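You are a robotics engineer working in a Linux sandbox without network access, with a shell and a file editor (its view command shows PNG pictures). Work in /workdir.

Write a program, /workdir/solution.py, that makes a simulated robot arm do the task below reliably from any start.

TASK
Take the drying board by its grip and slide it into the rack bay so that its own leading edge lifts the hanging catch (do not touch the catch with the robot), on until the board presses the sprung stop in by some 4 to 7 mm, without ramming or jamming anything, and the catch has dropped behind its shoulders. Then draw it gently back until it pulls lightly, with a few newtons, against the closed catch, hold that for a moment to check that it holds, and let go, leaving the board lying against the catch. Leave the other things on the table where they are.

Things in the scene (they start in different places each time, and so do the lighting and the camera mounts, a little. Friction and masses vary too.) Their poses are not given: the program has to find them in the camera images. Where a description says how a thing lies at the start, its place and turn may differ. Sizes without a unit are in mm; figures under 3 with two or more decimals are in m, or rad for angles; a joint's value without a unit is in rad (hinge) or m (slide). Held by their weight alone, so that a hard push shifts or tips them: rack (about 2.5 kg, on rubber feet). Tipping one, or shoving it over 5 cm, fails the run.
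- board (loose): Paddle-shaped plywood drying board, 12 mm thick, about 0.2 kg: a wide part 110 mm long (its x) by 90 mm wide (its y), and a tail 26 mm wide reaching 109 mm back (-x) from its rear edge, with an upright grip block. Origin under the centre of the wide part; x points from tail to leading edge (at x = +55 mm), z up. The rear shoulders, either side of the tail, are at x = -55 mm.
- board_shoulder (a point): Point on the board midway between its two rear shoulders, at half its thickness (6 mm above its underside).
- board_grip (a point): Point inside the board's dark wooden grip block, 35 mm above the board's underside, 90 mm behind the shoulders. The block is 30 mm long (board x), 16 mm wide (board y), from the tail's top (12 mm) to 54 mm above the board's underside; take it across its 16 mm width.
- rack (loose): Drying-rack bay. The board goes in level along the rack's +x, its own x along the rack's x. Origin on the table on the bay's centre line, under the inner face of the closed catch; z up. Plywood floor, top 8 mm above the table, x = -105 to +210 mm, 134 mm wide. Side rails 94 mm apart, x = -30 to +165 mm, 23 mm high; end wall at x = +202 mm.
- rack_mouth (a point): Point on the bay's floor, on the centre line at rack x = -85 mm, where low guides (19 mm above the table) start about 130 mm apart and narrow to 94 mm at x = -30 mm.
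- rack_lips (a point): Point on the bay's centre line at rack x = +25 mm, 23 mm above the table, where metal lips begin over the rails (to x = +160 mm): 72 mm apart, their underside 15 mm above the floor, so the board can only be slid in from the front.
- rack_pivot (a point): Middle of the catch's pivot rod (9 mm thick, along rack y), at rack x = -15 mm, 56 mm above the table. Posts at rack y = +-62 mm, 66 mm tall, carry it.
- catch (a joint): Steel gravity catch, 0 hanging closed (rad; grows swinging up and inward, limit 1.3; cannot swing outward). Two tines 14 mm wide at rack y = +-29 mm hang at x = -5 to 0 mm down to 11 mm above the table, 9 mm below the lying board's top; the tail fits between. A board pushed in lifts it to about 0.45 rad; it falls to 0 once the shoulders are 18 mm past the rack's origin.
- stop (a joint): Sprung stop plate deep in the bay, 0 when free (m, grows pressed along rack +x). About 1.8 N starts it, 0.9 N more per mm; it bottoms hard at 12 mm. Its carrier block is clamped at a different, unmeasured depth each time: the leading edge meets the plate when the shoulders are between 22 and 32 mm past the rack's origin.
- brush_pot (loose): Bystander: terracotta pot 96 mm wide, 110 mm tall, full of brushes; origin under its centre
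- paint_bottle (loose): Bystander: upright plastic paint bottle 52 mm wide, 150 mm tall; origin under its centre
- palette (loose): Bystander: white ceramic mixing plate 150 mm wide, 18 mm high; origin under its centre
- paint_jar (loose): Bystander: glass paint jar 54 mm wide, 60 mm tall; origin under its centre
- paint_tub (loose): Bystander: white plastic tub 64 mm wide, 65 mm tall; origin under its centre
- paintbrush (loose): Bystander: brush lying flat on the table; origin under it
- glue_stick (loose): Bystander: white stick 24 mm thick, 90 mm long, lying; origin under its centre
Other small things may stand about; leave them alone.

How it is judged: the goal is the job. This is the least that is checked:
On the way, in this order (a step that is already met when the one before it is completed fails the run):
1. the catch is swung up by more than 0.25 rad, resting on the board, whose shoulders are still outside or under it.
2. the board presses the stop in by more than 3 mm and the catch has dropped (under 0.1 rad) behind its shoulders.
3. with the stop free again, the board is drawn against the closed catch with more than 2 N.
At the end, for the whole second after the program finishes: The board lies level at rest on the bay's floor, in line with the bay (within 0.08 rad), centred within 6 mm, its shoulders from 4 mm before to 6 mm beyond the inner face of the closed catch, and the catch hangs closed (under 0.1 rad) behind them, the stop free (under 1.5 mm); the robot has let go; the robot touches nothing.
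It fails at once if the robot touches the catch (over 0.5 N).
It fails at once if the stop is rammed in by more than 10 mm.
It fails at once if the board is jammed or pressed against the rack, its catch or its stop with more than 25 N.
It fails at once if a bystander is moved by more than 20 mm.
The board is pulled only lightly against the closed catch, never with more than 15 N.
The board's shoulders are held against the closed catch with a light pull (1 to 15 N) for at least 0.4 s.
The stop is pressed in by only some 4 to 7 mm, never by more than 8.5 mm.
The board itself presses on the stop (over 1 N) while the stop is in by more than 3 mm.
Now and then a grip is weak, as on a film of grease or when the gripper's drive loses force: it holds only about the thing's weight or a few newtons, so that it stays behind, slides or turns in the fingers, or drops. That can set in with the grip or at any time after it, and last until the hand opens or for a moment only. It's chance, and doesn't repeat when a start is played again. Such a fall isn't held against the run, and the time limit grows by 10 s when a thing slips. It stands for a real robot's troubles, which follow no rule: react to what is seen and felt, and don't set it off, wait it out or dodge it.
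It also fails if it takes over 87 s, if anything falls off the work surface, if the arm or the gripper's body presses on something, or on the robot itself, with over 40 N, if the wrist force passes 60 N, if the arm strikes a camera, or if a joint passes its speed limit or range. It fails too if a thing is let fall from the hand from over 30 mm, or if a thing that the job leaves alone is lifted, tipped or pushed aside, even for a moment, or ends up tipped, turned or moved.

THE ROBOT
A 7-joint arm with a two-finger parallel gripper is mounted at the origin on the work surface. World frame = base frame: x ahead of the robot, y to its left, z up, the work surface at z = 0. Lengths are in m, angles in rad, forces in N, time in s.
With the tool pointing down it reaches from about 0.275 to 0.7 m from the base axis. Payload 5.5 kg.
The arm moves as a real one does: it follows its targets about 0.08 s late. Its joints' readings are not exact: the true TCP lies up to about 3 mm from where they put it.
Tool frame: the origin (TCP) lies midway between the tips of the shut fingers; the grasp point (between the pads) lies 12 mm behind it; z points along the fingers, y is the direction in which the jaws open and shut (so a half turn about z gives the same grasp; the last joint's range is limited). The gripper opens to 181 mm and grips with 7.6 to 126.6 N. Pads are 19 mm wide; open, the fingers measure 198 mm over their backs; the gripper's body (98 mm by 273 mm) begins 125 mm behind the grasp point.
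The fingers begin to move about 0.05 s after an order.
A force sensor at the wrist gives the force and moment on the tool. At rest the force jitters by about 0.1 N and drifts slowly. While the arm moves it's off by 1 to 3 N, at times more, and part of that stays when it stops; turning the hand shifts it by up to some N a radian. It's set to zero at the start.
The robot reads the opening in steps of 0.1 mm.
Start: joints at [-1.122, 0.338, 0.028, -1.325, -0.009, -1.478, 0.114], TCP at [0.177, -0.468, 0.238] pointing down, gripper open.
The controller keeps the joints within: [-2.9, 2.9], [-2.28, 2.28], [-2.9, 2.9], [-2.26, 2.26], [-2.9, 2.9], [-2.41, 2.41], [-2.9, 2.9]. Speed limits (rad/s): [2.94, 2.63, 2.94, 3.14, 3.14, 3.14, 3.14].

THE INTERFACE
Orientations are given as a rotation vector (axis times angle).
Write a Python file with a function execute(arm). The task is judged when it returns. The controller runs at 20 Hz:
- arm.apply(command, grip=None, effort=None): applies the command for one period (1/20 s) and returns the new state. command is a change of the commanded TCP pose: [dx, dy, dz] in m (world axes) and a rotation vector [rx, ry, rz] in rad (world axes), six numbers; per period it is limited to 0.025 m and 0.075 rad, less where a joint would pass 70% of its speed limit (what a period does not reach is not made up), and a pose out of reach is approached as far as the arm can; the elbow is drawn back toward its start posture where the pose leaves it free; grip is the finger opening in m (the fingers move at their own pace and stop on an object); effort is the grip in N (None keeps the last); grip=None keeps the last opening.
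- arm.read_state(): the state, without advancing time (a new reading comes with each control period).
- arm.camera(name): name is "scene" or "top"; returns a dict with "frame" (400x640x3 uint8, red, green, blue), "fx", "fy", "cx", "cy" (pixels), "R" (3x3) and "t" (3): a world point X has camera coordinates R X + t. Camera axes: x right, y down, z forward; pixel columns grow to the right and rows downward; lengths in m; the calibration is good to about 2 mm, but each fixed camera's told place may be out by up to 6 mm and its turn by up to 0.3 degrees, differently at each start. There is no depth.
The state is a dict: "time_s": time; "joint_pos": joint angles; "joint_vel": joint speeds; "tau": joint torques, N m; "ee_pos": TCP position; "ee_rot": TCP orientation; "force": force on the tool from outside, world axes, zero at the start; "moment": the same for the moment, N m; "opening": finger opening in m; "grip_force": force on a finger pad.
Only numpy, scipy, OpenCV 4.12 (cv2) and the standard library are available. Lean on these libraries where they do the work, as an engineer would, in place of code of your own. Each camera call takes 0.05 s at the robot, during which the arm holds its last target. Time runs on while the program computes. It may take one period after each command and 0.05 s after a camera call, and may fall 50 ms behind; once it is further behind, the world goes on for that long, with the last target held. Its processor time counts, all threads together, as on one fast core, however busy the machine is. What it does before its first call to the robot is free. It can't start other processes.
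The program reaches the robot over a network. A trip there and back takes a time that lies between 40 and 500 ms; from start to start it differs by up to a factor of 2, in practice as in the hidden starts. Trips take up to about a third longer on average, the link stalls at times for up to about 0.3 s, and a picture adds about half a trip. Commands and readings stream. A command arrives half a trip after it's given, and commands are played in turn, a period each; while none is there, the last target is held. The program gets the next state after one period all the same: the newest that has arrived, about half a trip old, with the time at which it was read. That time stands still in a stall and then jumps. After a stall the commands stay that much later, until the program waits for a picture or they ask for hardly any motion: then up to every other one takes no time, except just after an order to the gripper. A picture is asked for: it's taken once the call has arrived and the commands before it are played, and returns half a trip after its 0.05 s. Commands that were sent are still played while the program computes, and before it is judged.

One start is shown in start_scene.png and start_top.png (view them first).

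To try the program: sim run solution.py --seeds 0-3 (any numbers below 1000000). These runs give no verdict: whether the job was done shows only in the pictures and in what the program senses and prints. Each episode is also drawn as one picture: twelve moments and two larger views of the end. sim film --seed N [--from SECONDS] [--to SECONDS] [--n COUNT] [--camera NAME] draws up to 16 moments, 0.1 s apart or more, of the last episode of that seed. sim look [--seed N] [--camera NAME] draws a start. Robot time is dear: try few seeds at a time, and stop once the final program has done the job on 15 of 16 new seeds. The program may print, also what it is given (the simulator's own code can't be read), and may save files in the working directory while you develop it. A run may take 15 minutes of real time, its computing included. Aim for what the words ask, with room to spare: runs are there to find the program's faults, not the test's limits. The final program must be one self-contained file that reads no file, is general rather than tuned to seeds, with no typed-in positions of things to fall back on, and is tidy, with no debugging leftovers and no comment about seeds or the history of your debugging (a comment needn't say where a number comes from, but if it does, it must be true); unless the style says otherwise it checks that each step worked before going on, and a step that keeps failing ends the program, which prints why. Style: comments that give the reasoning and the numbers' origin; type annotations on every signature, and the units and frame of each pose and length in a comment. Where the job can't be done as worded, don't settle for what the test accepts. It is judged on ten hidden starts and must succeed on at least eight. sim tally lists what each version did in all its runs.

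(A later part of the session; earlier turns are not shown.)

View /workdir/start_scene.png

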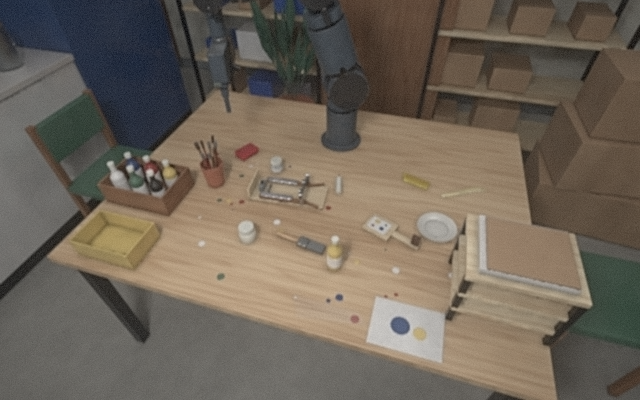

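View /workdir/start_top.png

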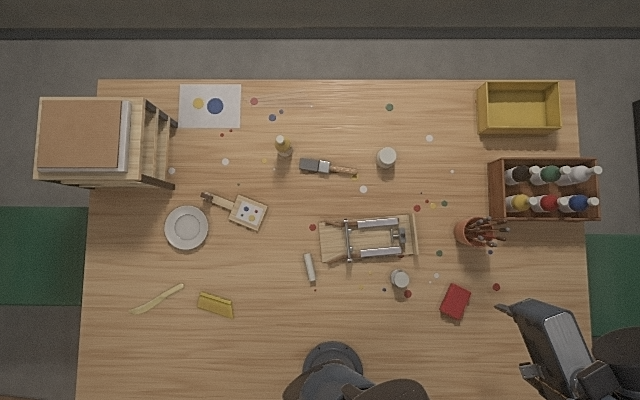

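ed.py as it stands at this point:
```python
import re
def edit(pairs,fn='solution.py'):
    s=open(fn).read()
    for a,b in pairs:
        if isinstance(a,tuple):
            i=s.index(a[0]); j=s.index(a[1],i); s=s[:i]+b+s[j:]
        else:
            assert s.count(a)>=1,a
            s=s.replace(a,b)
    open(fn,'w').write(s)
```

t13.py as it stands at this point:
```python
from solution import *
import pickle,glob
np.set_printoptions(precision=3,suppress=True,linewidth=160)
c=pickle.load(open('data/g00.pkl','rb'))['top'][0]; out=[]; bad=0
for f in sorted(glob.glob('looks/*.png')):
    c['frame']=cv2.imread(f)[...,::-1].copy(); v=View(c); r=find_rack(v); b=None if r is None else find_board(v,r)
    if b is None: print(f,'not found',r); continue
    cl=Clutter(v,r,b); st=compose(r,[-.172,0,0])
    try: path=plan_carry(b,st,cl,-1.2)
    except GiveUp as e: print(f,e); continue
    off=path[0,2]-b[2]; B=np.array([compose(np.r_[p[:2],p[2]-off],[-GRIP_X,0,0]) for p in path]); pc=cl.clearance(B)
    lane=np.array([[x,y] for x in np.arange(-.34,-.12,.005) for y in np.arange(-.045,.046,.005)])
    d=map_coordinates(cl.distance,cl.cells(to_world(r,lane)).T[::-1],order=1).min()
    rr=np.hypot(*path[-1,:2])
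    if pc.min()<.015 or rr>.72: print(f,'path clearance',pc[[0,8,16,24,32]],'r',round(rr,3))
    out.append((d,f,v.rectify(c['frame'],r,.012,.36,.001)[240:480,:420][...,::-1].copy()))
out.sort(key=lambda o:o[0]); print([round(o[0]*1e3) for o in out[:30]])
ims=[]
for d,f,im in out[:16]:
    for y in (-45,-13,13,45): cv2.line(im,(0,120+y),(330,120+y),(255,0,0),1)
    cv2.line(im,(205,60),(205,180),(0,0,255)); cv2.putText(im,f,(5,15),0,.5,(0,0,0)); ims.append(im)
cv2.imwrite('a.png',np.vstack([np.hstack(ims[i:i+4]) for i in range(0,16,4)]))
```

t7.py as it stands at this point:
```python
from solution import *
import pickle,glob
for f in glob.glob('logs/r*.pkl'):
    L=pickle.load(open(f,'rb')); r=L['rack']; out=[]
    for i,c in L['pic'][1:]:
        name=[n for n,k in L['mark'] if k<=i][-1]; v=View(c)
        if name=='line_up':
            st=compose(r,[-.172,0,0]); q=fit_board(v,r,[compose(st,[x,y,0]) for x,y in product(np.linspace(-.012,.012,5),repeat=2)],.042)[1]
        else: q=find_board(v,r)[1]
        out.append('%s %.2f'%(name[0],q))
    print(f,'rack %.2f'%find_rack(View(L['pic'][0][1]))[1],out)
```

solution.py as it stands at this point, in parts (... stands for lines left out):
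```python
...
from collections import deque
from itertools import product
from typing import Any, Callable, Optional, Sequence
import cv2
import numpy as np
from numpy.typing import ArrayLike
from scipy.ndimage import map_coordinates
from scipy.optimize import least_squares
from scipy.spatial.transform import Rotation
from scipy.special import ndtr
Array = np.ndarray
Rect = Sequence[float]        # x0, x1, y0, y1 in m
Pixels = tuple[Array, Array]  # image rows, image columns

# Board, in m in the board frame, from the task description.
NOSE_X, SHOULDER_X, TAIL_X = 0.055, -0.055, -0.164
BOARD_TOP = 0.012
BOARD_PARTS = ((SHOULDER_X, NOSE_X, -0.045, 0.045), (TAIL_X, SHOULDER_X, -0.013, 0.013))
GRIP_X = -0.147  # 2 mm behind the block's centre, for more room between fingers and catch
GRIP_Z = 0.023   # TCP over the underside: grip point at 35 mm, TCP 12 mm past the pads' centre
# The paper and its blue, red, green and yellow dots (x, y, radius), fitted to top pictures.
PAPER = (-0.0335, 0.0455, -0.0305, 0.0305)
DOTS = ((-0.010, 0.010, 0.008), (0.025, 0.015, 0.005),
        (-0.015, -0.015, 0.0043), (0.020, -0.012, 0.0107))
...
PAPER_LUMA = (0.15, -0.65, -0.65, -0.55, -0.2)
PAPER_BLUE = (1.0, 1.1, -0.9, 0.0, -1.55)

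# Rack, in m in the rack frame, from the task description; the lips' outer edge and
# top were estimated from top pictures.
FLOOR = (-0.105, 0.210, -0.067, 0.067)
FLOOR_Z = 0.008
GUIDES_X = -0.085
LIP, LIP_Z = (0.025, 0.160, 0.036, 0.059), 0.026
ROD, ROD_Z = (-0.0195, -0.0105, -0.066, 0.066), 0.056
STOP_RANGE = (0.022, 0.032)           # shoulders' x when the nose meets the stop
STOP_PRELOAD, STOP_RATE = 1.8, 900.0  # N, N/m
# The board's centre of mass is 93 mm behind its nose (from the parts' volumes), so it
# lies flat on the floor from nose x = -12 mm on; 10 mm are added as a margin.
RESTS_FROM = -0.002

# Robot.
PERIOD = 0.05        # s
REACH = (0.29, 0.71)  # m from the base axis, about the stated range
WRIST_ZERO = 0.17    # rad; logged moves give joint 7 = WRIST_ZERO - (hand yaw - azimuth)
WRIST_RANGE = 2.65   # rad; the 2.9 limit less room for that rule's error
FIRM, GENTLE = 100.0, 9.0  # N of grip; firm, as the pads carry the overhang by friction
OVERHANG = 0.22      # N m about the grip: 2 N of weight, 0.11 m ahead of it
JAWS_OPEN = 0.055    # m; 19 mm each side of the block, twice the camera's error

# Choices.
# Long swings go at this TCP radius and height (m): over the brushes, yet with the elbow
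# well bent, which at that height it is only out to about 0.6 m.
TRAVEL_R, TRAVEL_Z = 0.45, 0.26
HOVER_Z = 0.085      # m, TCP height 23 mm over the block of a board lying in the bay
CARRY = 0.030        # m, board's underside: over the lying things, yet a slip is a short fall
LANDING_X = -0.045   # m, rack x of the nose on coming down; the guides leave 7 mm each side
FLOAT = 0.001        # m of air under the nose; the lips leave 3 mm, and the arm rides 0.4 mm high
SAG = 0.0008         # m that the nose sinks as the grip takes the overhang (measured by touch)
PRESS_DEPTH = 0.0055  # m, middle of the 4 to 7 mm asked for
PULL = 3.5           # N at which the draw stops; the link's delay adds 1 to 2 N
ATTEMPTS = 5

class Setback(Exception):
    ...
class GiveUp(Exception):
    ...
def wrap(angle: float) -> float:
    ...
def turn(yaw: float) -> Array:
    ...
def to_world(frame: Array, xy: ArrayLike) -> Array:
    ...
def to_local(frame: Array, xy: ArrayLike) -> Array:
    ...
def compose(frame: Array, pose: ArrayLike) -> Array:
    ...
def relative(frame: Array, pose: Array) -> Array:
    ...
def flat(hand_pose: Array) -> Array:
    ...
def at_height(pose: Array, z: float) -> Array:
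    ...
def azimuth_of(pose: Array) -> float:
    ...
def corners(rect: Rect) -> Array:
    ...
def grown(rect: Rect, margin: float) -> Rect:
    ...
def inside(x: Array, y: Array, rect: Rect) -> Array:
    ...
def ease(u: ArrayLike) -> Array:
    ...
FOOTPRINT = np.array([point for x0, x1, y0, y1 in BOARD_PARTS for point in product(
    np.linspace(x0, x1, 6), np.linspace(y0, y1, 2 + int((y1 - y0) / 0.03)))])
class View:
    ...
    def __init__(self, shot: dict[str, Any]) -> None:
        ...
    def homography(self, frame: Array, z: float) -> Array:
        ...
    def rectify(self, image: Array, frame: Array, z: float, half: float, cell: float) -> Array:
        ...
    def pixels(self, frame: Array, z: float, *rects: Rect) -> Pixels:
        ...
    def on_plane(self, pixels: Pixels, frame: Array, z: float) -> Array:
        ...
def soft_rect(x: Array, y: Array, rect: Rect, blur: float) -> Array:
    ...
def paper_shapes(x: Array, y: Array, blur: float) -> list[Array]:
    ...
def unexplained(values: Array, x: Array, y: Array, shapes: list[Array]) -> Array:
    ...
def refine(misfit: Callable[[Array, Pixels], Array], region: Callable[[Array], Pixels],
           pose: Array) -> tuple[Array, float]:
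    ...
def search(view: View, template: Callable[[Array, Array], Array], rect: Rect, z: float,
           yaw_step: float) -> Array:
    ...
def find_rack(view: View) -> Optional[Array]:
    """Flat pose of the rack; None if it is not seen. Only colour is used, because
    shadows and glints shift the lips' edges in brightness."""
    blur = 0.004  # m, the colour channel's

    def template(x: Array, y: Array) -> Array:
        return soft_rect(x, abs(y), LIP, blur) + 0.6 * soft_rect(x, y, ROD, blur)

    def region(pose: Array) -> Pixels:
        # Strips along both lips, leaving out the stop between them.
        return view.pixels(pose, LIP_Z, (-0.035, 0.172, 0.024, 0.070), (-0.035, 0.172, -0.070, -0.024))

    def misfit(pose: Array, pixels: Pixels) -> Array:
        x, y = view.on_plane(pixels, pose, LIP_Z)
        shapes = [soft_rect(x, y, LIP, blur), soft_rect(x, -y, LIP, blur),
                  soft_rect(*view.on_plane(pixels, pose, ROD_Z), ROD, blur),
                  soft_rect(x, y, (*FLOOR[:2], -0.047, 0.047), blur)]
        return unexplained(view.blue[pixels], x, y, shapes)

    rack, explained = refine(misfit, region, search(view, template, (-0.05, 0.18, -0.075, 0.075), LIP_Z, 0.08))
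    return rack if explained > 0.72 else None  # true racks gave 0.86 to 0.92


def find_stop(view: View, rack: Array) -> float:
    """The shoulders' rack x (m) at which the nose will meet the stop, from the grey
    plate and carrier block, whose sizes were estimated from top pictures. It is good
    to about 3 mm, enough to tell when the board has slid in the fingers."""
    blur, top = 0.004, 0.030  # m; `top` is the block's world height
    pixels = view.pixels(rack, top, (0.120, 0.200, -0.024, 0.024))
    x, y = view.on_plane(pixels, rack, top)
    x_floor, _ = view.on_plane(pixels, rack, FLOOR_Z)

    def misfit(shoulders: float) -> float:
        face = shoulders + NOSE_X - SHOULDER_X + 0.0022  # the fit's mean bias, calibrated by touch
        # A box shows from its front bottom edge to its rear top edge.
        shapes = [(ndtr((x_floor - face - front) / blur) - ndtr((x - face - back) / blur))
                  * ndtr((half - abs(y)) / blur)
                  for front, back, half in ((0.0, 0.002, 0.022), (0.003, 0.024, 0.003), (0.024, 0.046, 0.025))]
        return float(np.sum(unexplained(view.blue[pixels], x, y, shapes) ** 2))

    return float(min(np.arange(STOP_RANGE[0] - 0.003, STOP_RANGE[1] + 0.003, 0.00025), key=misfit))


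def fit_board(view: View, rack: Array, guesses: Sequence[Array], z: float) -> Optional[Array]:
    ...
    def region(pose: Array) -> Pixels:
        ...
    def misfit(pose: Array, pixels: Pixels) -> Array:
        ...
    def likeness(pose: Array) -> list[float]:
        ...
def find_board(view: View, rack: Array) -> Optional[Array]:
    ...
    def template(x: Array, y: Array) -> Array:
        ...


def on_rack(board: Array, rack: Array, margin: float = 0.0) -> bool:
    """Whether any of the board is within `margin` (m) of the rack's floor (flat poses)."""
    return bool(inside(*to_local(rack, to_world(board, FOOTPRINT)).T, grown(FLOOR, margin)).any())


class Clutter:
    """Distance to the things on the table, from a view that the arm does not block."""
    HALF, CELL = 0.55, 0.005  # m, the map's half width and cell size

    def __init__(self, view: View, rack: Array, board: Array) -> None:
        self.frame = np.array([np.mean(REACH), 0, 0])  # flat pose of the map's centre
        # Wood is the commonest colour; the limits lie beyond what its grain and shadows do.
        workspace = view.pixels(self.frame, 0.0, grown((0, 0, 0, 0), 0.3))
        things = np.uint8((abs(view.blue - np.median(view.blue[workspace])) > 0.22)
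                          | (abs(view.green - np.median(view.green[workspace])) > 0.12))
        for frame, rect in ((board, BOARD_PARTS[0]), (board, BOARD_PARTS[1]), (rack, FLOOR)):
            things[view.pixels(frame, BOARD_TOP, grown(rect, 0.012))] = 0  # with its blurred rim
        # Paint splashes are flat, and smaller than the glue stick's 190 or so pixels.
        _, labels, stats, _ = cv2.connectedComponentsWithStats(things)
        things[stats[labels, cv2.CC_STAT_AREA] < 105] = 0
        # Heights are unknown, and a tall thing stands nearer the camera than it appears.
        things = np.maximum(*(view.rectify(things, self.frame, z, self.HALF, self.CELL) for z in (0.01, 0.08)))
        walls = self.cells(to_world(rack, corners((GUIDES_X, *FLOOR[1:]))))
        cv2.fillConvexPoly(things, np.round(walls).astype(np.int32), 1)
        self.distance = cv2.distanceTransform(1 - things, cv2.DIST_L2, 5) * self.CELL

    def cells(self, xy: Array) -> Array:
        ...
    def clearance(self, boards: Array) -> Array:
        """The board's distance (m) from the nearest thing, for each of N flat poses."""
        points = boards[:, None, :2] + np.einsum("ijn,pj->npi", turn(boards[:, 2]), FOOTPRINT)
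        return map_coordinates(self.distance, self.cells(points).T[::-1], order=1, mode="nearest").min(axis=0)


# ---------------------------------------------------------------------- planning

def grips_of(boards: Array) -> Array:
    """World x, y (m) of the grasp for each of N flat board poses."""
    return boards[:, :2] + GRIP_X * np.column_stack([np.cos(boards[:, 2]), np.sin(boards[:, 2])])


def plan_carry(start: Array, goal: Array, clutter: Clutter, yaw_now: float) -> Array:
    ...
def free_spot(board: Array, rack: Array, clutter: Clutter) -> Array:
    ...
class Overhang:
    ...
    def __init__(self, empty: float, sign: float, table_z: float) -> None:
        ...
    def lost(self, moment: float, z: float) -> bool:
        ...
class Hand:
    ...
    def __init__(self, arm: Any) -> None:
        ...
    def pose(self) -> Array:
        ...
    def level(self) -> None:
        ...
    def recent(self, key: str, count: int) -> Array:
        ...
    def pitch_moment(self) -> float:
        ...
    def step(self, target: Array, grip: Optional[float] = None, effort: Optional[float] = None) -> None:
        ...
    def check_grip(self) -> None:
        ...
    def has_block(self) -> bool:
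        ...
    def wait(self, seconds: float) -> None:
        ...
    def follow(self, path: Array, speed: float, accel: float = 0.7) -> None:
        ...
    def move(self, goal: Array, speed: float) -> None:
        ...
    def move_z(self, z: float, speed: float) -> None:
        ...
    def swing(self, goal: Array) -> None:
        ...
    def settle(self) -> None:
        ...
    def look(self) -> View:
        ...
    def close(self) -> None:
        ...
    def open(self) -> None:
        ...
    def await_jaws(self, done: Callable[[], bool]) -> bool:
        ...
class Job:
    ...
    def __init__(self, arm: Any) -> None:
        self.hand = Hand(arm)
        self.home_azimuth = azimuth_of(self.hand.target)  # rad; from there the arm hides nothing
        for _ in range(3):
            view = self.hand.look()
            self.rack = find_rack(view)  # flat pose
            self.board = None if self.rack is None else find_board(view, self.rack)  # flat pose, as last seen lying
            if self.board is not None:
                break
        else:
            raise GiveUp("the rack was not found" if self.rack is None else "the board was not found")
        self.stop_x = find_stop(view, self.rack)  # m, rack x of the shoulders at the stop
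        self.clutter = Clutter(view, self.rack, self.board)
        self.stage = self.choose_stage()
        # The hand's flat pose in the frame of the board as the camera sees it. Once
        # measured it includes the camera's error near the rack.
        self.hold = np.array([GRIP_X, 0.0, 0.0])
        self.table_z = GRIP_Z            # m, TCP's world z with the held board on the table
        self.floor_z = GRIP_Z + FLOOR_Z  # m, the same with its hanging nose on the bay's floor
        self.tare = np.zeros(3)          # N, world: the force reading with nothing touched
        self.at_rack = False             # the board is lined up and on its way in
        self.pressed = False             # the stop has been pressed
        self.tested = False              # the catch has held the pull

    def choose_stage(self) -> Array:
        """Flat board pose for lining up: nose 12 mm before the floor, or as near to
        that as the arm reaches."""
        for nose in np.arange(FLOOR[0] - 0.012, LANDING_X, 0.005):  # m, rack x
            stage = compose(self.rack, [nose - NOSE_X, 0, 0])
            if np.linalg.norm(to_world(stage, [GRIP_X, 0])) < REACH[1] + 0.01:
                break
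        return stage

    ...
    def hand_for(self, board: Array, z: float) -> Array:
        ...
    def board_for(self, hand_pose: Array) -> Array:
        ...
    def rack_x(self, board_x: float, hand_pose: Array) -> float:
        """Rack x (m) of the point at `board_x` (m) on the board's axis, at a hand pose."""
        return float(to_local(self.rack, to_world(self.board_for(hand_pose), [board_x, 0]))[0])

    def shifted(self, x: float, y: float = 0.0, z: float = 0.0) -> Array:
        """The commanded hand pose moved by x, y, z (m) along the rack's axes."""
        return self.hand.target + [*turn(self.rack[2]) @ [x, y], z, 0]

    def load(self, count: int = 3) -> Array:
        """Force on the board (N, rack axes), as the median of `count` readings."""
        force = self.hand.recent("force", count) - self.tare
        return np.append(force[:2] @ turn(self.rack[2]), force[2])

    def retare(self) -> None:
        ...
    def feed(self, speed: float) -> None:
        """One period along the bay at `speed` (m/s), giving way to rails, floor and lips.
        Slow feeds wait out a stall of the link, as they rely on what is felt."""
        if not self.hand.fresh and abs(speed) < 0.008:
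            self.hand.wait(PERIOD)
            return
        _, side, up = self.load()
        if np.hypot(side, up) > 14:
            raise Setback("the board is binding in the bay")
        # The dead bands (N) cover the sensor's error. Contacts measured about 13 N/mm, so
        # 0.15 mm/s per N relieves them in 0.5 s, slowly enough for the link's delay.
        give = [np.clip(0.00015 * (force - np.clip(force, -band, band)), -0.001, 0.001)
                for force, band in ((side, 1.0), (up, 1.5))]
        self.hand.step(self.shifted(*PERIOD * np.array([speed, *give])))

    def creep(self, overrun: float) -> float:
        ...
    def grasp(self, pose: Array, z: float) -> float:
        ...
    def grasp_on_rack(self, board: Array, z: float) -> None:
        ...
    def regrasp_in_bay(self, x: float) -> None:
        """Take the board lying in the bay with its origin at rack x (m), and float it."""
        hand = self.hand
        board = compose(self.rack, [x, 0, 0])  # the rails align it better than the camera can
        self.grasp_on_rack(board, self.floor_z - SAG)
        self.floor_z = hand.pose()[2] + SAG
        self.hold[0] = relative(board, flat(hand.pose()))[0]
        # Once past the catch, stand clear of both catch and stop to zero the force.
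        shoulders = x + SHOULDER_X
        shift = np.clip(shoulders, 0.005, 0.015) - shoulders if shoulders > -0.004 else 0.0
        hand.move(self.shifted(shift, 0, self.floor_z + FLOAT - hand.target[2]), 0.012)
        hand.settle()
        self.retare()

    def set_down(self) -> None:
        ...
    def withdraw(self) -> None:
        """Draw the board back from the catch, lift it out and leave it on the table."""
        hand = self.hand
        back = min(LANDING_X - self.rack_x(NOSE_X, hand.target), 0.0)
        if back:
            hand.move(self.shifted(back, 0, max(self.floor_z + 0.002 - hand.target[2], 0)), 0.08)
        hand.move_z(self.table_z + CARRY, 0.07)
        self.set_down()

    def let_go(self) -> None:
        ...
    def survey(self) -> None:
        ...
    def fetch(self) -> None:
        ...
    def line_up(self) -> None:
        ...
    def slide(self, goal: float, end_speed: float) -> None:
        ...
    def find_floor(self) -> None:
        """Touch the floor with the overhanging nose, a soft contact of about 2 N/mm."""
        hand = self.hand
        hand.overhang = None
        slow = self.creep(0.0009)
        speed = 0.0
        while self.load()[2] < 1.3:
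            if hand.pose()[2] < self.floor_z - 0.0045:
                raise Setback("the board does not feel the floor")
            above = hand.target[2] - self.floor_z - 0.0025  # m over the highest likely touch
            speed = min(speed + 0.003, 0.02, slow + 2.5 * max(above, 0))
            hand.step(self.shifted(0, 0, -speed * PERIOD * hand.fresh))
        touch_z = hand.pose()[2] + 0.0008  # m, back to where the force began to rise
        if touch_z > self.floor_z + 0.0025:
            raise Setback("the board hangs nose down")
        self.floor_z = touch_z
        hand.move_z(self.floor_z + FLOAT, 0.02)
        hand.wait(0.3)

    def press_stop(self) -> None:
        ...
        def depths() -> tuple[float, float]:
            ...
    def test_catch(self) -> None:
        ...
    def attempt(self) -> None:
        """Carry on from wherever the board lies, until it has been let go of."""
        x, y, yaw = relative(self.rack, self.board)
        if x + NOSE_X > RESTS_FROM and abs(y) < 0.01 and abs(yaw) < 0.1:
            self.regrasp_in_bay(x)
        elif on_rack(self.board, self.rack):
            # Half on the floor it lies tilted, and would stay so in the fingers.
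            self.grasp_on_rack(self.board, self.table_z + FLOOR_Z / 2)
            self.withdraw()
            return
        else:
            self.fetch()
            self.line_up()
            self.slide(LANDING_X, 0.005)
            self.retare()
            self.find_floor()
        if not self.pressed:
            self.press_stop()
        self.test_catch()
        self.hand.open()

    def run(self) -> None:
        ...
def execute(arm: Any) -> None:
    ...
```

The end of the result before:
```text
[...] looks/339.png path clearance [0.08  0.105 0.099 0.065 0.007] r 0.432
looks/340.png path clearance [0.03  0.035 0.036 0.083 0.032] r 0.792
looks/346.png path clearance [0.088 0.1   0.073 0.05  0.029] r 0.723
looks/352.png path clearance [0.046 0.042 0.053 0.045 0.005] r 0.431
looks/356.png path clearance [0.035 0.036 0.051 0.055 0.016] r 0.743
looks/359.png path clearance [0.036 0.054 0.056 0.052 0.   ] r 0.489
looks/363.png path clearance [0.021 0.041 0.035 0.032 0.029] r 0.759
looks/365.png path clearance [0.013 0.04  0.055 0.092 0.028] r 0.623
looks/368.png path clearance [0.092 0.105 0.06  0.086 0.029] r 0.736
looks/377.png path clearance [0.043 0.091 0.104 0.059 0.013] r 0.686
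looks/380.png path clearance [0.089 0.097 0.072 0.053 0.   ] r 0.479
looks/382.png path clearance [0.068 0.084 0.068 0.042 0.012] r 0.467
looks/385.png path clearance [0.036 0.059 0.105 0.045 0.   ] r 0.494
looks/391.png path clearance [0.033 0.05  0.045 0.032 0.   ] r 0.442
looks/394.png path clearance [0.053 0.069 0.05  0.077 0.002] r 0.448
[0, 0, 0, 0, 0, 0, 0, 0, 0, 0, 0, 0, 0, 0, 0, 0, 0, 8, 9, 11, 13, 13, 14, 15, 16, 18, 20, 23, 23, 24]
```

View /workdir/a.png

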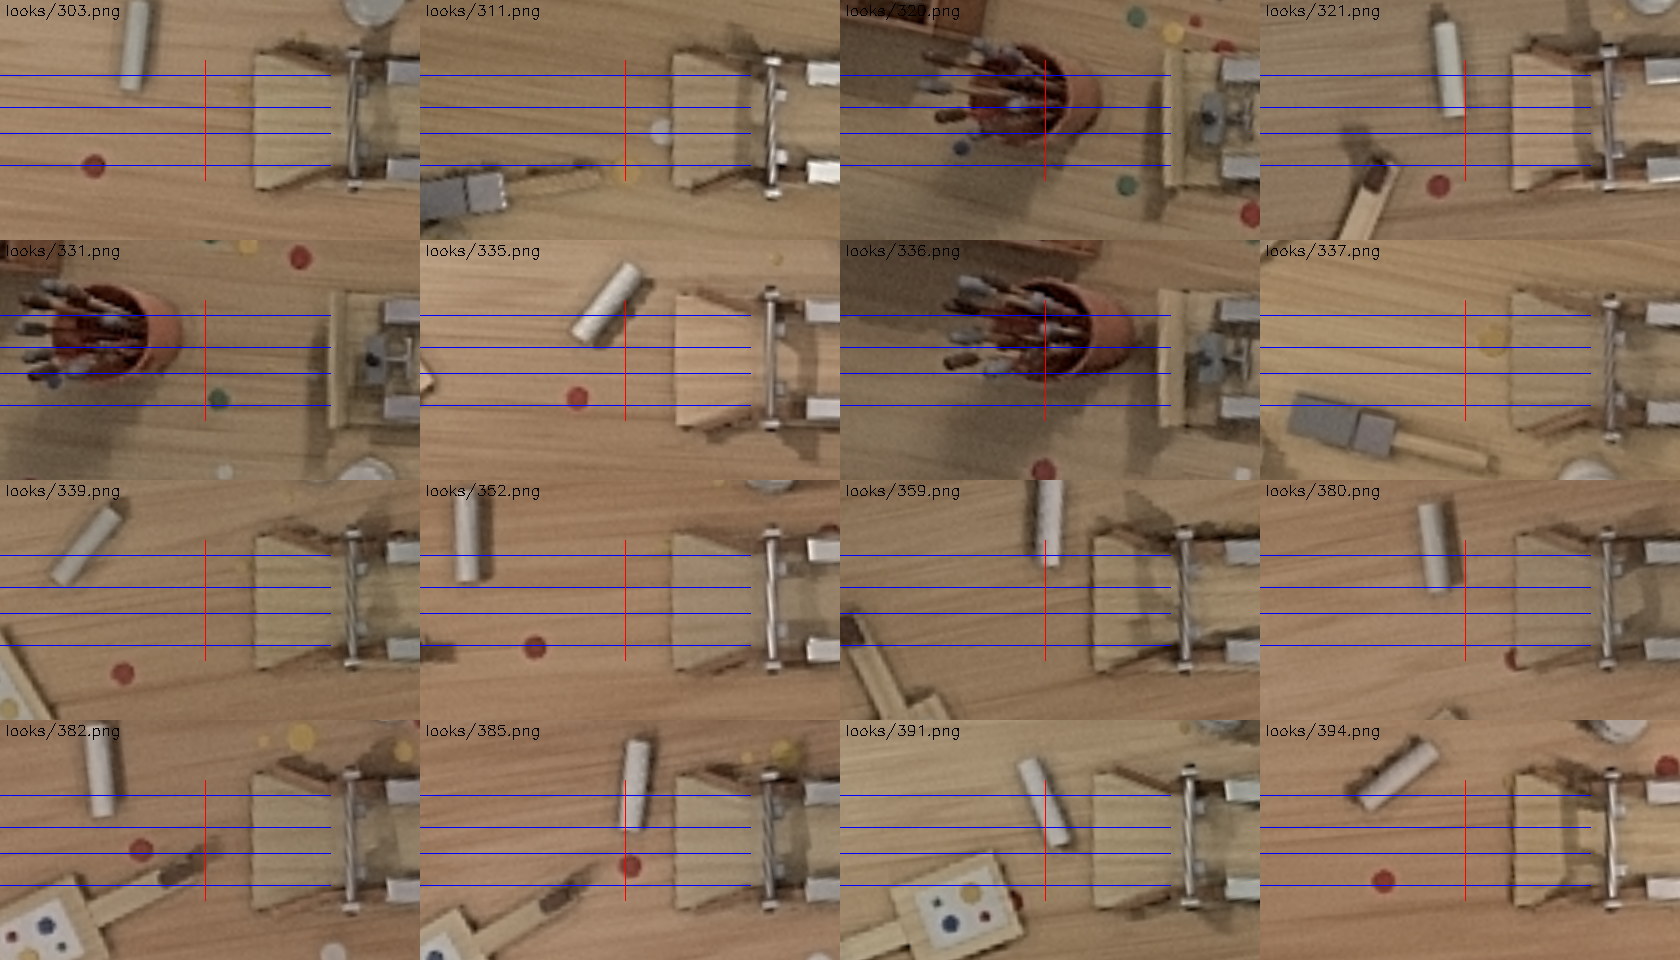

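```bash
cd /workdir; cat > e8.py <<'E'
from ed import edit
edit([
(("    rack, explained = refine(","def find_stop"),'''    # The lips look the same from both ends, so the fit decides which end has the rod.
    guess = search(view, template, (-0.05, 0.18, -0.075, 0.075), LIP_Z, 0.08)
    rack, explained = max((refine(misfit, region, pose)
                           for pose in (guess, compose(guess, [LIP[0] + LIP[1], 0, np.pi]))), key=lambda fit: fit[1])
    return rack if explained > 0.72 else None  # true racks gave about 0.85 to 0.92


'''),
("BOARD_PARTS = ((SHOULDER_X, NOSE_X, -0.045, 0.045), (TAIL_X, SHOULDER_X, -0.013, 0.013))",
 "WIDE_HALF, TAIL_HALF = 0.045, 0.013\nBOARD_PARTS = ((SHOULDER_X, NOSE_X, -WIDE_HALF, WIDE_HALF), (TAIL_X, SHOULDER_X, -TAIL_HALF, TAIL_HALF))"),
("GUIDES_X = -0.085","GUIDES_X, RAILS_X, RAILS_Z = -0.085, -0.030, 0.023"),
("# m, rack x of the nose on coming down; the guides leave 7 mm each side","# m, usual rack x of the nose on coming down; the guides leave 7 mm each side"),
(("class Clutter:","        # Heights are unknown"),'''def without_splashes(mask: Array, view: View, rack: Array, board: Array) -> Array:
    """A picture mask less board and rack (flat poses) and less the paint splashes, which
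    are flat and smaller than the glue stick's 190 or so pixels."""
    mask = np.uint8(mask)
    for frame, rect in ((board, BOARD_PARTS[0]), (board, BOARD_PARTS[1]), (rack, FLOOR)):
        mask[view.pixels(frame, BOARD_TOP, grown(rect, 0.012))] = 0  # with its blurred rim
    _, labels, stats, _ = cv2.connectedComponentsWithStats(mask)
    return mask * np.uint8(stats[labels, cv2.CC_STAT_AREA] >= 105)


class Clutter:
    """The things on the table, from a view that the arm does not block."""
    HALF, CELL = 0.55, 0.005  # m, the map's half width and cell size

    def __init__(self, view: View, rack: Array, board: Array) -> None:
        self.frame = np.array([np.mean(REACH), 0, 0])  # flat pose of the map's centre
        # Wood is the commonest colour; the limits lie beyond what its grain and shadows do.
        workspace = view.pixels(self.frame, 0.0, grown((0, 0, 0, 0), 0.3))
        blue, green = (image - np.median(image[workspace]) for image in (view.blue, view.green))
        things = without_splashes((abs(blue) > 0.22) | (abs(green) > 0.12), view, rack, board)
        # What can lie before the mouth is white or grey (glue stick, brush head). Its
        # outline is traced finely, at about half its contrast, as rack x and y (m).
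        pale = cv2.dilate(without_splashes(blue > 0.22, view, rack, board), np.ones((3, 3)))
        rows, columns = np.nonzero(view.rectify(blue * pale, rack, 0.014, 0.3, 0.001) > 0.22)
        self.pale = np.array([columns, rows]) * 0.001 - 0.3
'''),
("def grips_of(",'''class Lane:
    """The board's way into the bay. It crosses whatever lies before the mouth at carrying
    height, comes down once its wide part is past, and uses the rails' play to hold its
    tail aside until that is past as well."""
    WIDE, LENGTH = NOSE_X - SHOULDER_X, NOSE_X - TAIL_X  # m

    def __init__(self, rack: Array, clutter: Clutter) -> None:
        self.rack = rack
        x, y = clutter.pale[:, (clutter.pale[0] < FLOOR[0]) & (abs(clutter.pale[1]) < WIDE_HALF + 0.004)]
        self.landing = np.max(x + 0.004 + self.WIDE, initial=LANDING_X)  # m, the nose's rack x
        if self.landing > -0.01:  # the tines hang at -5 mm
            raise GiveUp("a bystander leaves the board no room to come down before the catch")
        self.front = FLOOR[0]  # m, rack x up to which the tail keeps aside
        self.swerve = 0.0      # m, rack y of the tail's axis there
        near = (abs(y) < TAIL_HALF + 0.003) & (x > self.landing - self.LENGTH - 0.004)
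        if near.any():
            self.front = x[near].max()
            side = -np.sign(y[x > self.landing - self.LENGTH - 0.004].mean())
            needed = TAIL_HALF + np.max(side * y[near])
            # The play is least as the tail's end passes; 1.7 of the 2 mm each side are used.
            nose = self.front + self.LENGTH
            pivot = self.pivot(nose)
            room = min(0.0017 * (pivot - self.front) / max(nose - pivot, 1e-3), 0.012)
            if needed > room + 0.001:  # the outline is good to about 1 mm
                raise GiveUp(f"a bystander lies {needed * 1000:.0f} mm into the path of the board's tail, "
                             f"and the rails let the tail give way by only {room * 1000:.0f} mm")
            self.swerve = side * min(needed + 0.003, room)

    def pivot(self, nose: float) -> float:
        """Rack x (m) of the middle of the part between the rails, with the nose at rack x `nose`."""
        nose = max(nose, self.landing)
        return (nose + np.clip(RAILS_X, nose - self.WIDE, nose)) / 2

    def board(self, nose: float) -> Array:
        """Flat pose of the board with its nose at rack x `nose` (m)."""
        pivot = self.pivot(nose)
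        swerve = self.swerve * (1 - ease((nose - self.LENGTH - self.front) / 0.025))
        yaw = swerve / (self.front - pivot)
        return compose(self.rack, [nose - NOSE_X, yaw * (nose - NOSE_X - pivot), yaw])


def grips_of('''),
("        self.stage = self.choose_stage()\n","        self.lane = Lane(self.rack, self.clutter)\n        self.stage = self.choose_stage()  # flat pose\n"),
("stage = compose(self.rack, [nose - NOSE_X, 0, 0])","stage = self.lane.board(nose)"),
('''        self.hand.step(self.shifted(*PERIOD * np.array([speed, *give])))
''','''        self.hand.step(self.shifted(0, *PERIOD * np.array(give)) + self.along_lane(speed * PERIOD))
'''),
('''    def load(self''','''    def along_lane(self, distance: float) -> Array:
        """Change of the commanded hand pose that takes the nose `distance` (m) further in."""
        nose = self.rack_x(NOSE_X, self.hand.target)
        return self.hand_for(self.lane.board(nose + distance), 0) - self.hand_for(self.lane.board(nose), 0)

    def load(self'''),
("board = compose(self.rack, [x, 0, 0])  # the rails","board = self.lane.board(x + NOSE_X)  # the rails"),
(("        back = min(LANDING_X","        hand.move_z(self.table_z + CARRY, 0.07)"),'''        back = min(self.lane.landing - self.rack_x(NOSE_X, hand.target), 0.0)
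        if back:
            hand.move(self.shifted(0, 0, max(self.floor_z + 0.002 - hand.target[2], 0)) + self.along_lane(back), 0.08)
'''),
("self.slide(LANDING_X, 0.005)","self.slide(self.lane.landing, 0.005)"),
('''            hand.step(self.shifted(0, 0, -speed * PERIOD * hand.fresh))
''','''            # The arm sways up to 3 mm as it starts down; that must pass before the rails begin.
            if self.lane.landing > RAILS_X - 0.008 and hand.target[2] - self.table_z > RAILS_Z - 0.002:
                speed = slow
            hand.step(self.shifted(0, 0, -speed * PERIOD * hand.fresh))
'''),
('raise Setback("the board hangs nose down")','raise Setback("the board touched too early: it hangs nose down, or something is under it")'),
])
E
python3 e8.py; awk 'length>120' solution.py
cat > t14.py <<'E'
import solution
from solution import *
import pickle,glob
np.set_printoptions(precision=3,suppress=True,linewidth=160)
c0=pickle.load(open('data/g00.pkl','rb'))['top'][0]
S=[(f,dict(c0,frame=cv2.imread(f)[...,::-1].copy())) for f in sorted(glob.glob('looks/*.png'))]+[(f,pickle.load(open(f,'rb'))['pic'][0][1]) for f in glob.glob('logs/r*.pkl')]
_r=solution.refine; Q=[]
def rf(*a): o=_r(*a); Q.append(o[1]); return o
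solution.refine=rf; M=[];ims=[]
for f,c in S:
    v=View(c); Q.clear(); r=find_rack(v); M.append((max(Q),abs(Q[0]-Q[1]),r[2])); b=find_board(v,r)
    if b is None: print(f,'no board'); continue
    cl=Clutter(v,r,b)
    try:
        l=Lane(r,cl); msg='land %.0f front %.0f swerve %.1f'%(l.landing*1e3,l.front*1e3,l.swerve*1e3)
        if l.landing==LANDING_X and not l.swerve: continue
    except GiveUp as e: msg=str(e); l=None
    print(f,msg)
    im=v.rectify(c['frame'],r,.014,.3,.0005)[440:760,:640][...,::-1].copy()
    m=np.zeros((1200,1200),'u1'); p=np.round((cl.pale+.3)/.0005).astype(int); m[p[1],p[0]]=1; m=cv2.morphologyEx(m,cv2.MORPH_CLOSE,np.ones((3,3)))[440:760,:640].copy()
    cv2.drawContours(im,cv2.findContours(m,0,1)[0],-1,(0,0,255),1)
    if l:
        for rc in BOARD_PARTS: cv2.polylines(im,[((to_local(r,to_world(l.board(l.landing),corners(rc)))+.3)/.0005-[0,440]).astype('i4')],True,(255,0,0),1)
    cv2.putText(im,f,(5,15),0,.5,(0,0,0)); ims.append(im)
M=np.array(M); print(M.min(0),M.max(0))
ims+=[ims[0]*0]*(-len(ims)%3); cv2.imwrite('a.png',np.vstack([np.hstack(ims[i:i+3]) for i in range(0,len(ims),3)]))
E
python3 t14.py
```

View /workdir/a.png

```text
logs/r58391900.pkl a bystander lies 29 mm into the path of the board's tail, and the rails let the tail give way by only 12 mm
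[ 0.811  0.001 -1.686] [0.951 0.073 1.778]
```

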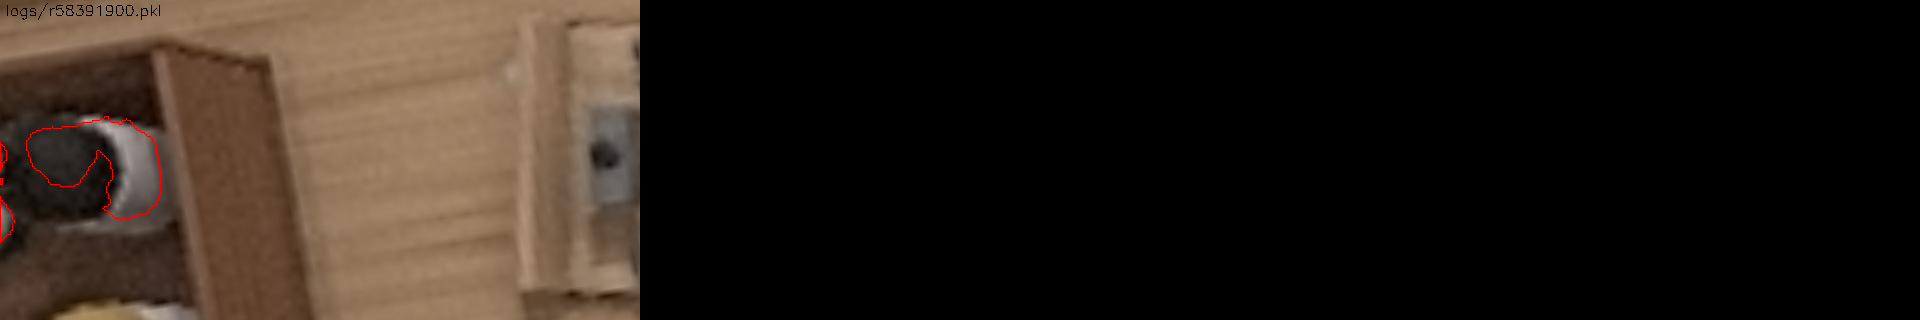

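```bash
cd /workdir; cat > e9.py <<'E'
from ed import edit
edit([
(("    # The lips look the same","    return rack if explained"),'''    def greyness(pose: Array) -> float:
        # Of the rod's middle and of the stop's block; with the rack turned round, both spots are wood.
        return (view.blue[view.pixels(pose, ROD_Z, (*ROD[:2], -0.02, 0.02))].mean()
                + view.blue[view.pixels(pose, BLOCK_Z, (0.166, 0.178, -0.02, 0.02))].mean())

    # The lips look the same from both ends.
    guess = search(view, template, (-0.05, 0.18, -0.075, 0.075), LIP_Z, 0.08)
    guess = max(guess, compose(guess, [LIP[0] + LIP[1], 0, np.pi]), key=greyness)
    rack, explained = refine(misfit, region, guess)
'''),
("STOP_RANGE = (","BLOCK_Z = 0.030                       # top of the stop's carrier block, also estimated\nSTOP_RANGE = ("),
('''    blur, top = 0.004, 0.030  # m; `top` is the block's world height
    pixels = view.pixels(rack, top, (0.120, 0.200, -0.024, 0.024))
    x, y = view.on_plane(pixels, rack, top)''','''    blur = 0.004  # m
    pixels = view.pixels(rack, BLOCK_Z, (0.120, 0.200, -0.024, 0.024))
    x, y = view.on_plane(pixels, rack, BLOCK_Z)'''),
])
E
python3 e9.py
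sed -i 's/M.append((max(Q),abs(Q\[0\]-Q\[1\]),r\[2\]))/g=lambda p:v.blue[v.pixels(p,ROD_Z,(*ROD[:2],-.02,.02))].mean()+v.blue[v.pixels(p,BLOCK_Z,(.166,.178,-.02,.02))].mean(); M.append((max(Q),g(r)-g(compose(r,[.185,0,np.pi])),wrap(r[2])))/' t14.py; python3 t14.py
```

View /workdir/a.png

```text
looks/321.png land -44 front -159 swerve 6.6
looks/359.png land -27 front -105 swerve 0.0
looks/380.png land -45 front -176 swerve 5.0
looks/385.png land -22 front -141 swerve 5.0
looks/391.png a bystander lies 16 mm into the path of the board's tail, and the rails let the tail give way by only 5 mm
logs/r48051228.pkl land -41 front -105 swerve 0.0
logs/r46600751.pkl land -25 front -105 swerve 0.0
[ 0.797  0.274 -1.824] [ 0.924  0.509 -1.36 ]
```

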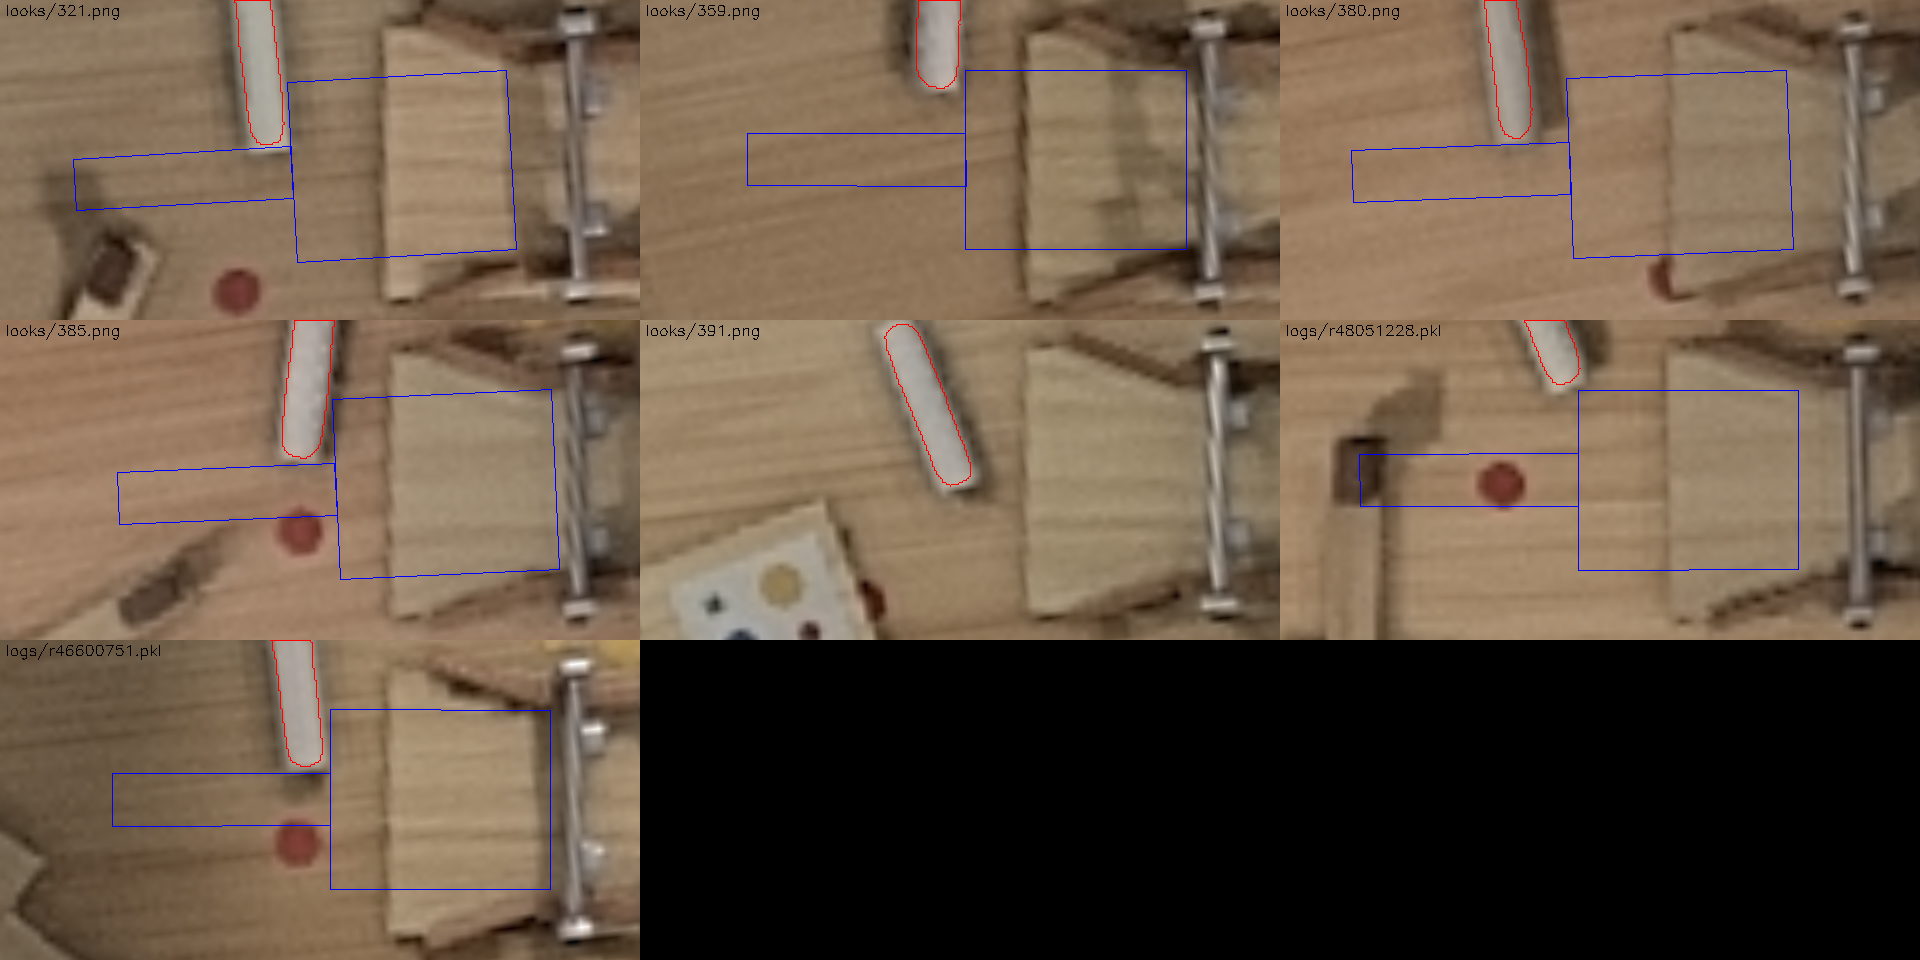

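```bash
cd /workdir; cat > e10.py <<'E'
from ed import edit
edit([
("pale = cv2.dilate(without_splashes(blue > 0.22, view, rack, board), np.ones((3, 3)))","pale = cv2.dilate(without_splashes(blue > 0.18, view, rack, board), np.ones((3, 3)))"),
("0.014, 0.3, 0.001) > 0.22)","0.014, 0.3, 0.001) > 0.14)"),
("np.max(x + 0.004 + self.WIDE","np.max(x + 0.006 + self.WIDE"),
("explained > 0.72 else None  # true racks gave about 0.85 to 0.92","explained > 0.65 else None  # true racks gave 0.80 to 0.92"),
])
E
python3 e10.py; python3 t14.py
```

View /workdir/a.png

```text
looks/321.png a bystander lies 9 mm into the path of the board's tail, and the rails let the tail give way by only 6 mm
looks/359.png land -23 front -105 swerve 0.0
looks/380.png land -45 front -172 swerve 8.0
looks/385.png land -17 front -138 swerve 5.1
looks/391.png a bystander lies 19 mm into the path of the board's tail, and the rails let the tail give way by only 5 mm
logs/r48051228.pkl land -34 front -105 swerve 0.0
logs/r46600751.pkl land -20 front -140 swerve 2.0
[ 0.797  0.274 -1.824] [ 0.924  0.509 -1.36 ]
```

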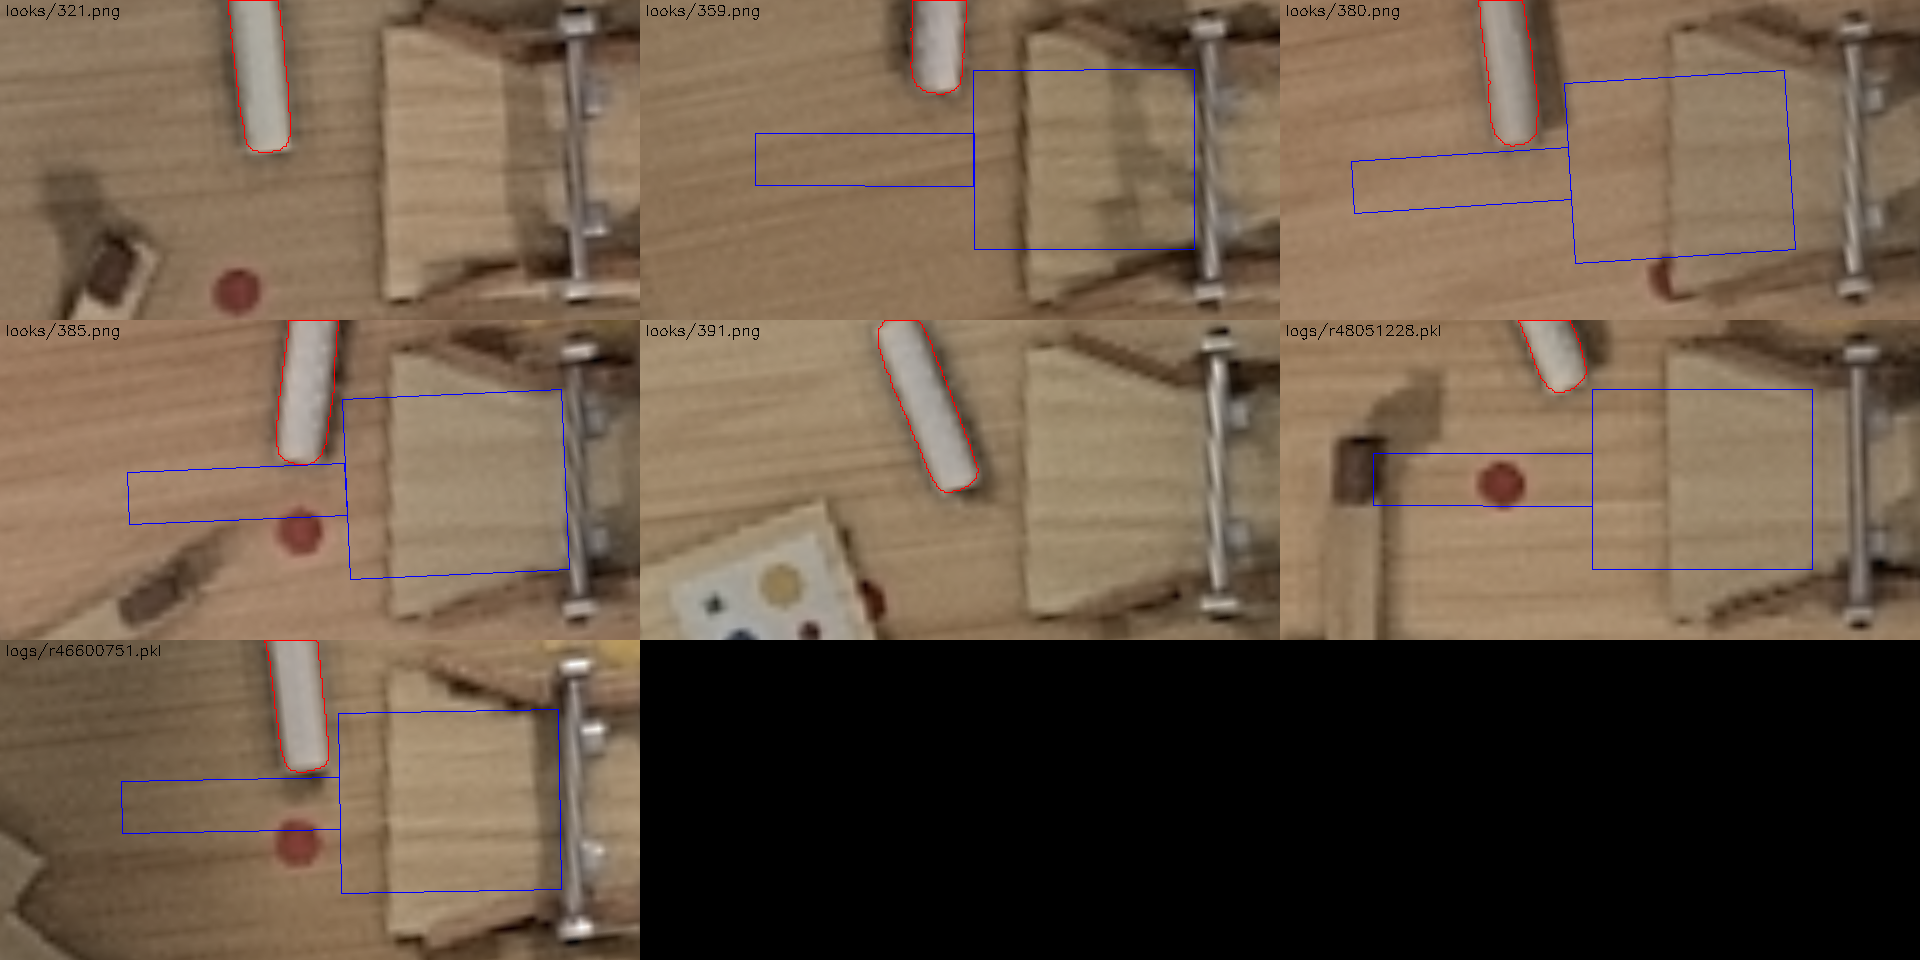

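```bash
cd /workdir; cat > e11.py <<'E'
from ed import edit
edit([
("# m, rack y of the tail's axis there","# m, rack y wanted for the tail's axis there"),
(("            # The play is least","            if needed >"),"            room = self.room(self.front + self.LENGTH)  # least as the tail's end passes\n"),
("self.swerve = side * min(needed + 0.003, room)","self.swerve = side * (needed + 0.005)"),
("near = (abs(y) < TAIL_HALF + 0.003)","near = (abs(y) < TAIL_HALF + 0.005)"),
('''    def board(self, nose''','''    def room(self, nose: float) -> float:
        """How far (m) the tail can give way at `front`, using 1.7 of the rails' 2 mm of play."""
        pivot = self.pivot(nose)
        return min(0.0017 * (pivot - self.front) / max(nose - pivot, 1e-3), 0.014)

    def board(self, nose'''),
('''        swerve = self.swerve * (1 - ease((nose - self.LENGTH - self.front) / 0.025))
''','''        swerve = np.clip(self.swerve, -self.room(nose), self.room(nose))
        swerve *= 1 - ease((nose - self.LENGTH - self.front) / 0.025)  # straight again once past
'''),
])
E
python3 e11.py; cat solution.py wrap.py > dev.py; for s in 203 380 385 340 320; do sim run dev.py --seeds $s | grep -v -e drawn -e '^1 run'; sim tally | grep dev.py | tail -1; done
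```

```text
seed 203: ran (51.61 s, 0.39 s of it while the program computed)
  peaks (forces smoothed over 0.04 s; joint_speed as a share of its limit): {'wrist_N': 6.69, 'joint_speed': 0.35}
  printed:
    weak grip at 7.4 s: gripping again
    stop pressed 5.4 mm by travel, 5.0 mm by force; felt at 27.1 mm, seen at 28.5 mm
    catch held 4.7 N with the shoulders at -1.4 mm
    done: shoulders seen -0.2 mm from the catch, 2.3 mm off centre, turned 0.006 rad
    logs/r46600751.pkl trip 0.20 floor-table 9.1 hold [-0.1288  0.0039  0.0023]
    __init__@0.0 fetch@0.4 line_up@16.6 slide@18.6 find_floor@23.8 press_stop@30.2 test_catch@39.4 survey@47.9
version 18, dev.py: 1 runs, on seeds 203; peak wrist force 7 N, highest fall 0 mm, largest shift of a thing to be left alone 0 mm
seed 380: ran (43.98 s, 0.47 s of it while the program computed)
  peaks (forces smoothed over 0.04 s; joint_speed as a share of its limit): {'wrist_N': 6.91, 'joint_speed': 0.27}
  printed:
    stop pressed 5.3 mm by travel, 5.5 mm by force; felt at 28.7 mm, seen at 26.8 mm
    catch held 5.8 N with the shoulders at -1.8 mm
    done: shoulders seen 0.4 mm from the catch, 1.0 mm off centre, turned -0.002 rad
    logs/r43700426.pkl trip 0.20 floor-table 9.3 hold [-1.4570e-01  6.0000e-04  3.1344e+00]
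    __init__@0.0 fetch@0.5 line_up@11.8 slide@13.7 find_floor@18.3 press_stop@21.9 test_catch@32.1 survey@40.2
version 18, dev.py: 2 runs, on seeds 203,380; peak wrist force 7 N, highest fall 0 mm, largest shift of a thing to be left alone 0 mm
seed 385: ran (47.28 s, 0.48 s of it while the program computed)
  peaks (forces smoothed over 0.04 s; joint_speed as a share of its limit): {'wrist_N': 8.74, 'joint_speed': 0.35}
  printed:
    stop pressed 5.2 mm by travel, 5.5 mm by force; felt at 29.9 mm, seen at 28.0 mm
    catch held 7.7 N with the shoulders at -1.8 mm
    done: shoulders seen 0.3 mm from the catch, 0.2 mm off centre, turned -0.005 rad
    logs/r47220828.pkl trip 0.20 floor-table 9.0 hold [-0.1432  0.0028  0.0105]
    __init__@0.0 fetch@0.4 line_up@12.6 slide@14.2 find_floor@19.4 press_stop@25.6 test_catch@35.2 survey@43.6
version 18, dev.py: 3 runs, on seeds 203,380,385; peak wrist force 9 N, highest fall 0 mm, largest shift of a thing to be left alone 0 mm
seed 340: ran (39.23 s, 0.54 s of it while the program computed)
  peaks (forces smoothed over 0.04 s; joint_speed as a share of its limit): {'wrist_N': 6.32, 'joint_speed': 0.43}
  printed:
    stop pressed 5.2 mm by travel, 4.8 mm by force; felt at 27.3 mm, seen at 25.0 mm
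    catch held 5.2 N with the shoulders at -2.7 mm
    done: shoulders seen 0.3 mm from the catch, 0.3 mm off centre, turned -0.006 rad
    logs/r62220170.pkl trip 0.20 floor-table 8.2 hold [-0.1412  0.0045 -3.1229]
    __init__@0.0 fetch@0.4 line_up@11.2 slide@12.7 find_floor@13.1 press_stop@16.9 test_catch@26.9 survey@35.7
version 18, dev.py: 4 runs, on seeds 203,340,380,385; peak wrist force 9 N, highest fall 0 mm, largest shift of a thing to be left alone 0 mm
seed 320: ran (42.97 s, 0.4 s of it while the program computed)
  peaks (forces smoothed over 0.04 s; joint_speed as a share of its limit): {'wrist_N': 6.58, 'joint_speed': 0.29}
  printed:
    stop pressed 5.4 mm by travel, 5.4 mm by force; felt at 23.6 mm, seen at 22.3 mm
    catch held 5.4 N with the shoulders at -1.8 mm
    done: shoulders seen -0.5 mm from the catch, -0.3 mm off centre, turned -0.003 rad
    logs/r50191117.pkl trip 0.20 floor-table 8.8 hold [-0.1468  0.0044  0.0202]
    __init__@0.0 fetch@0.4 line_up@12.5 slide@14.0 find_floor@18.6 press_stop@22.2 test_catch@31.5 survey@39.3
version 18, dev.py: 5 runs, on seeds 203,320,340,380,385; peak wrist force 9 N, highest fall 0 mm, largest shift of a thing to be left alone 0 mm
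```

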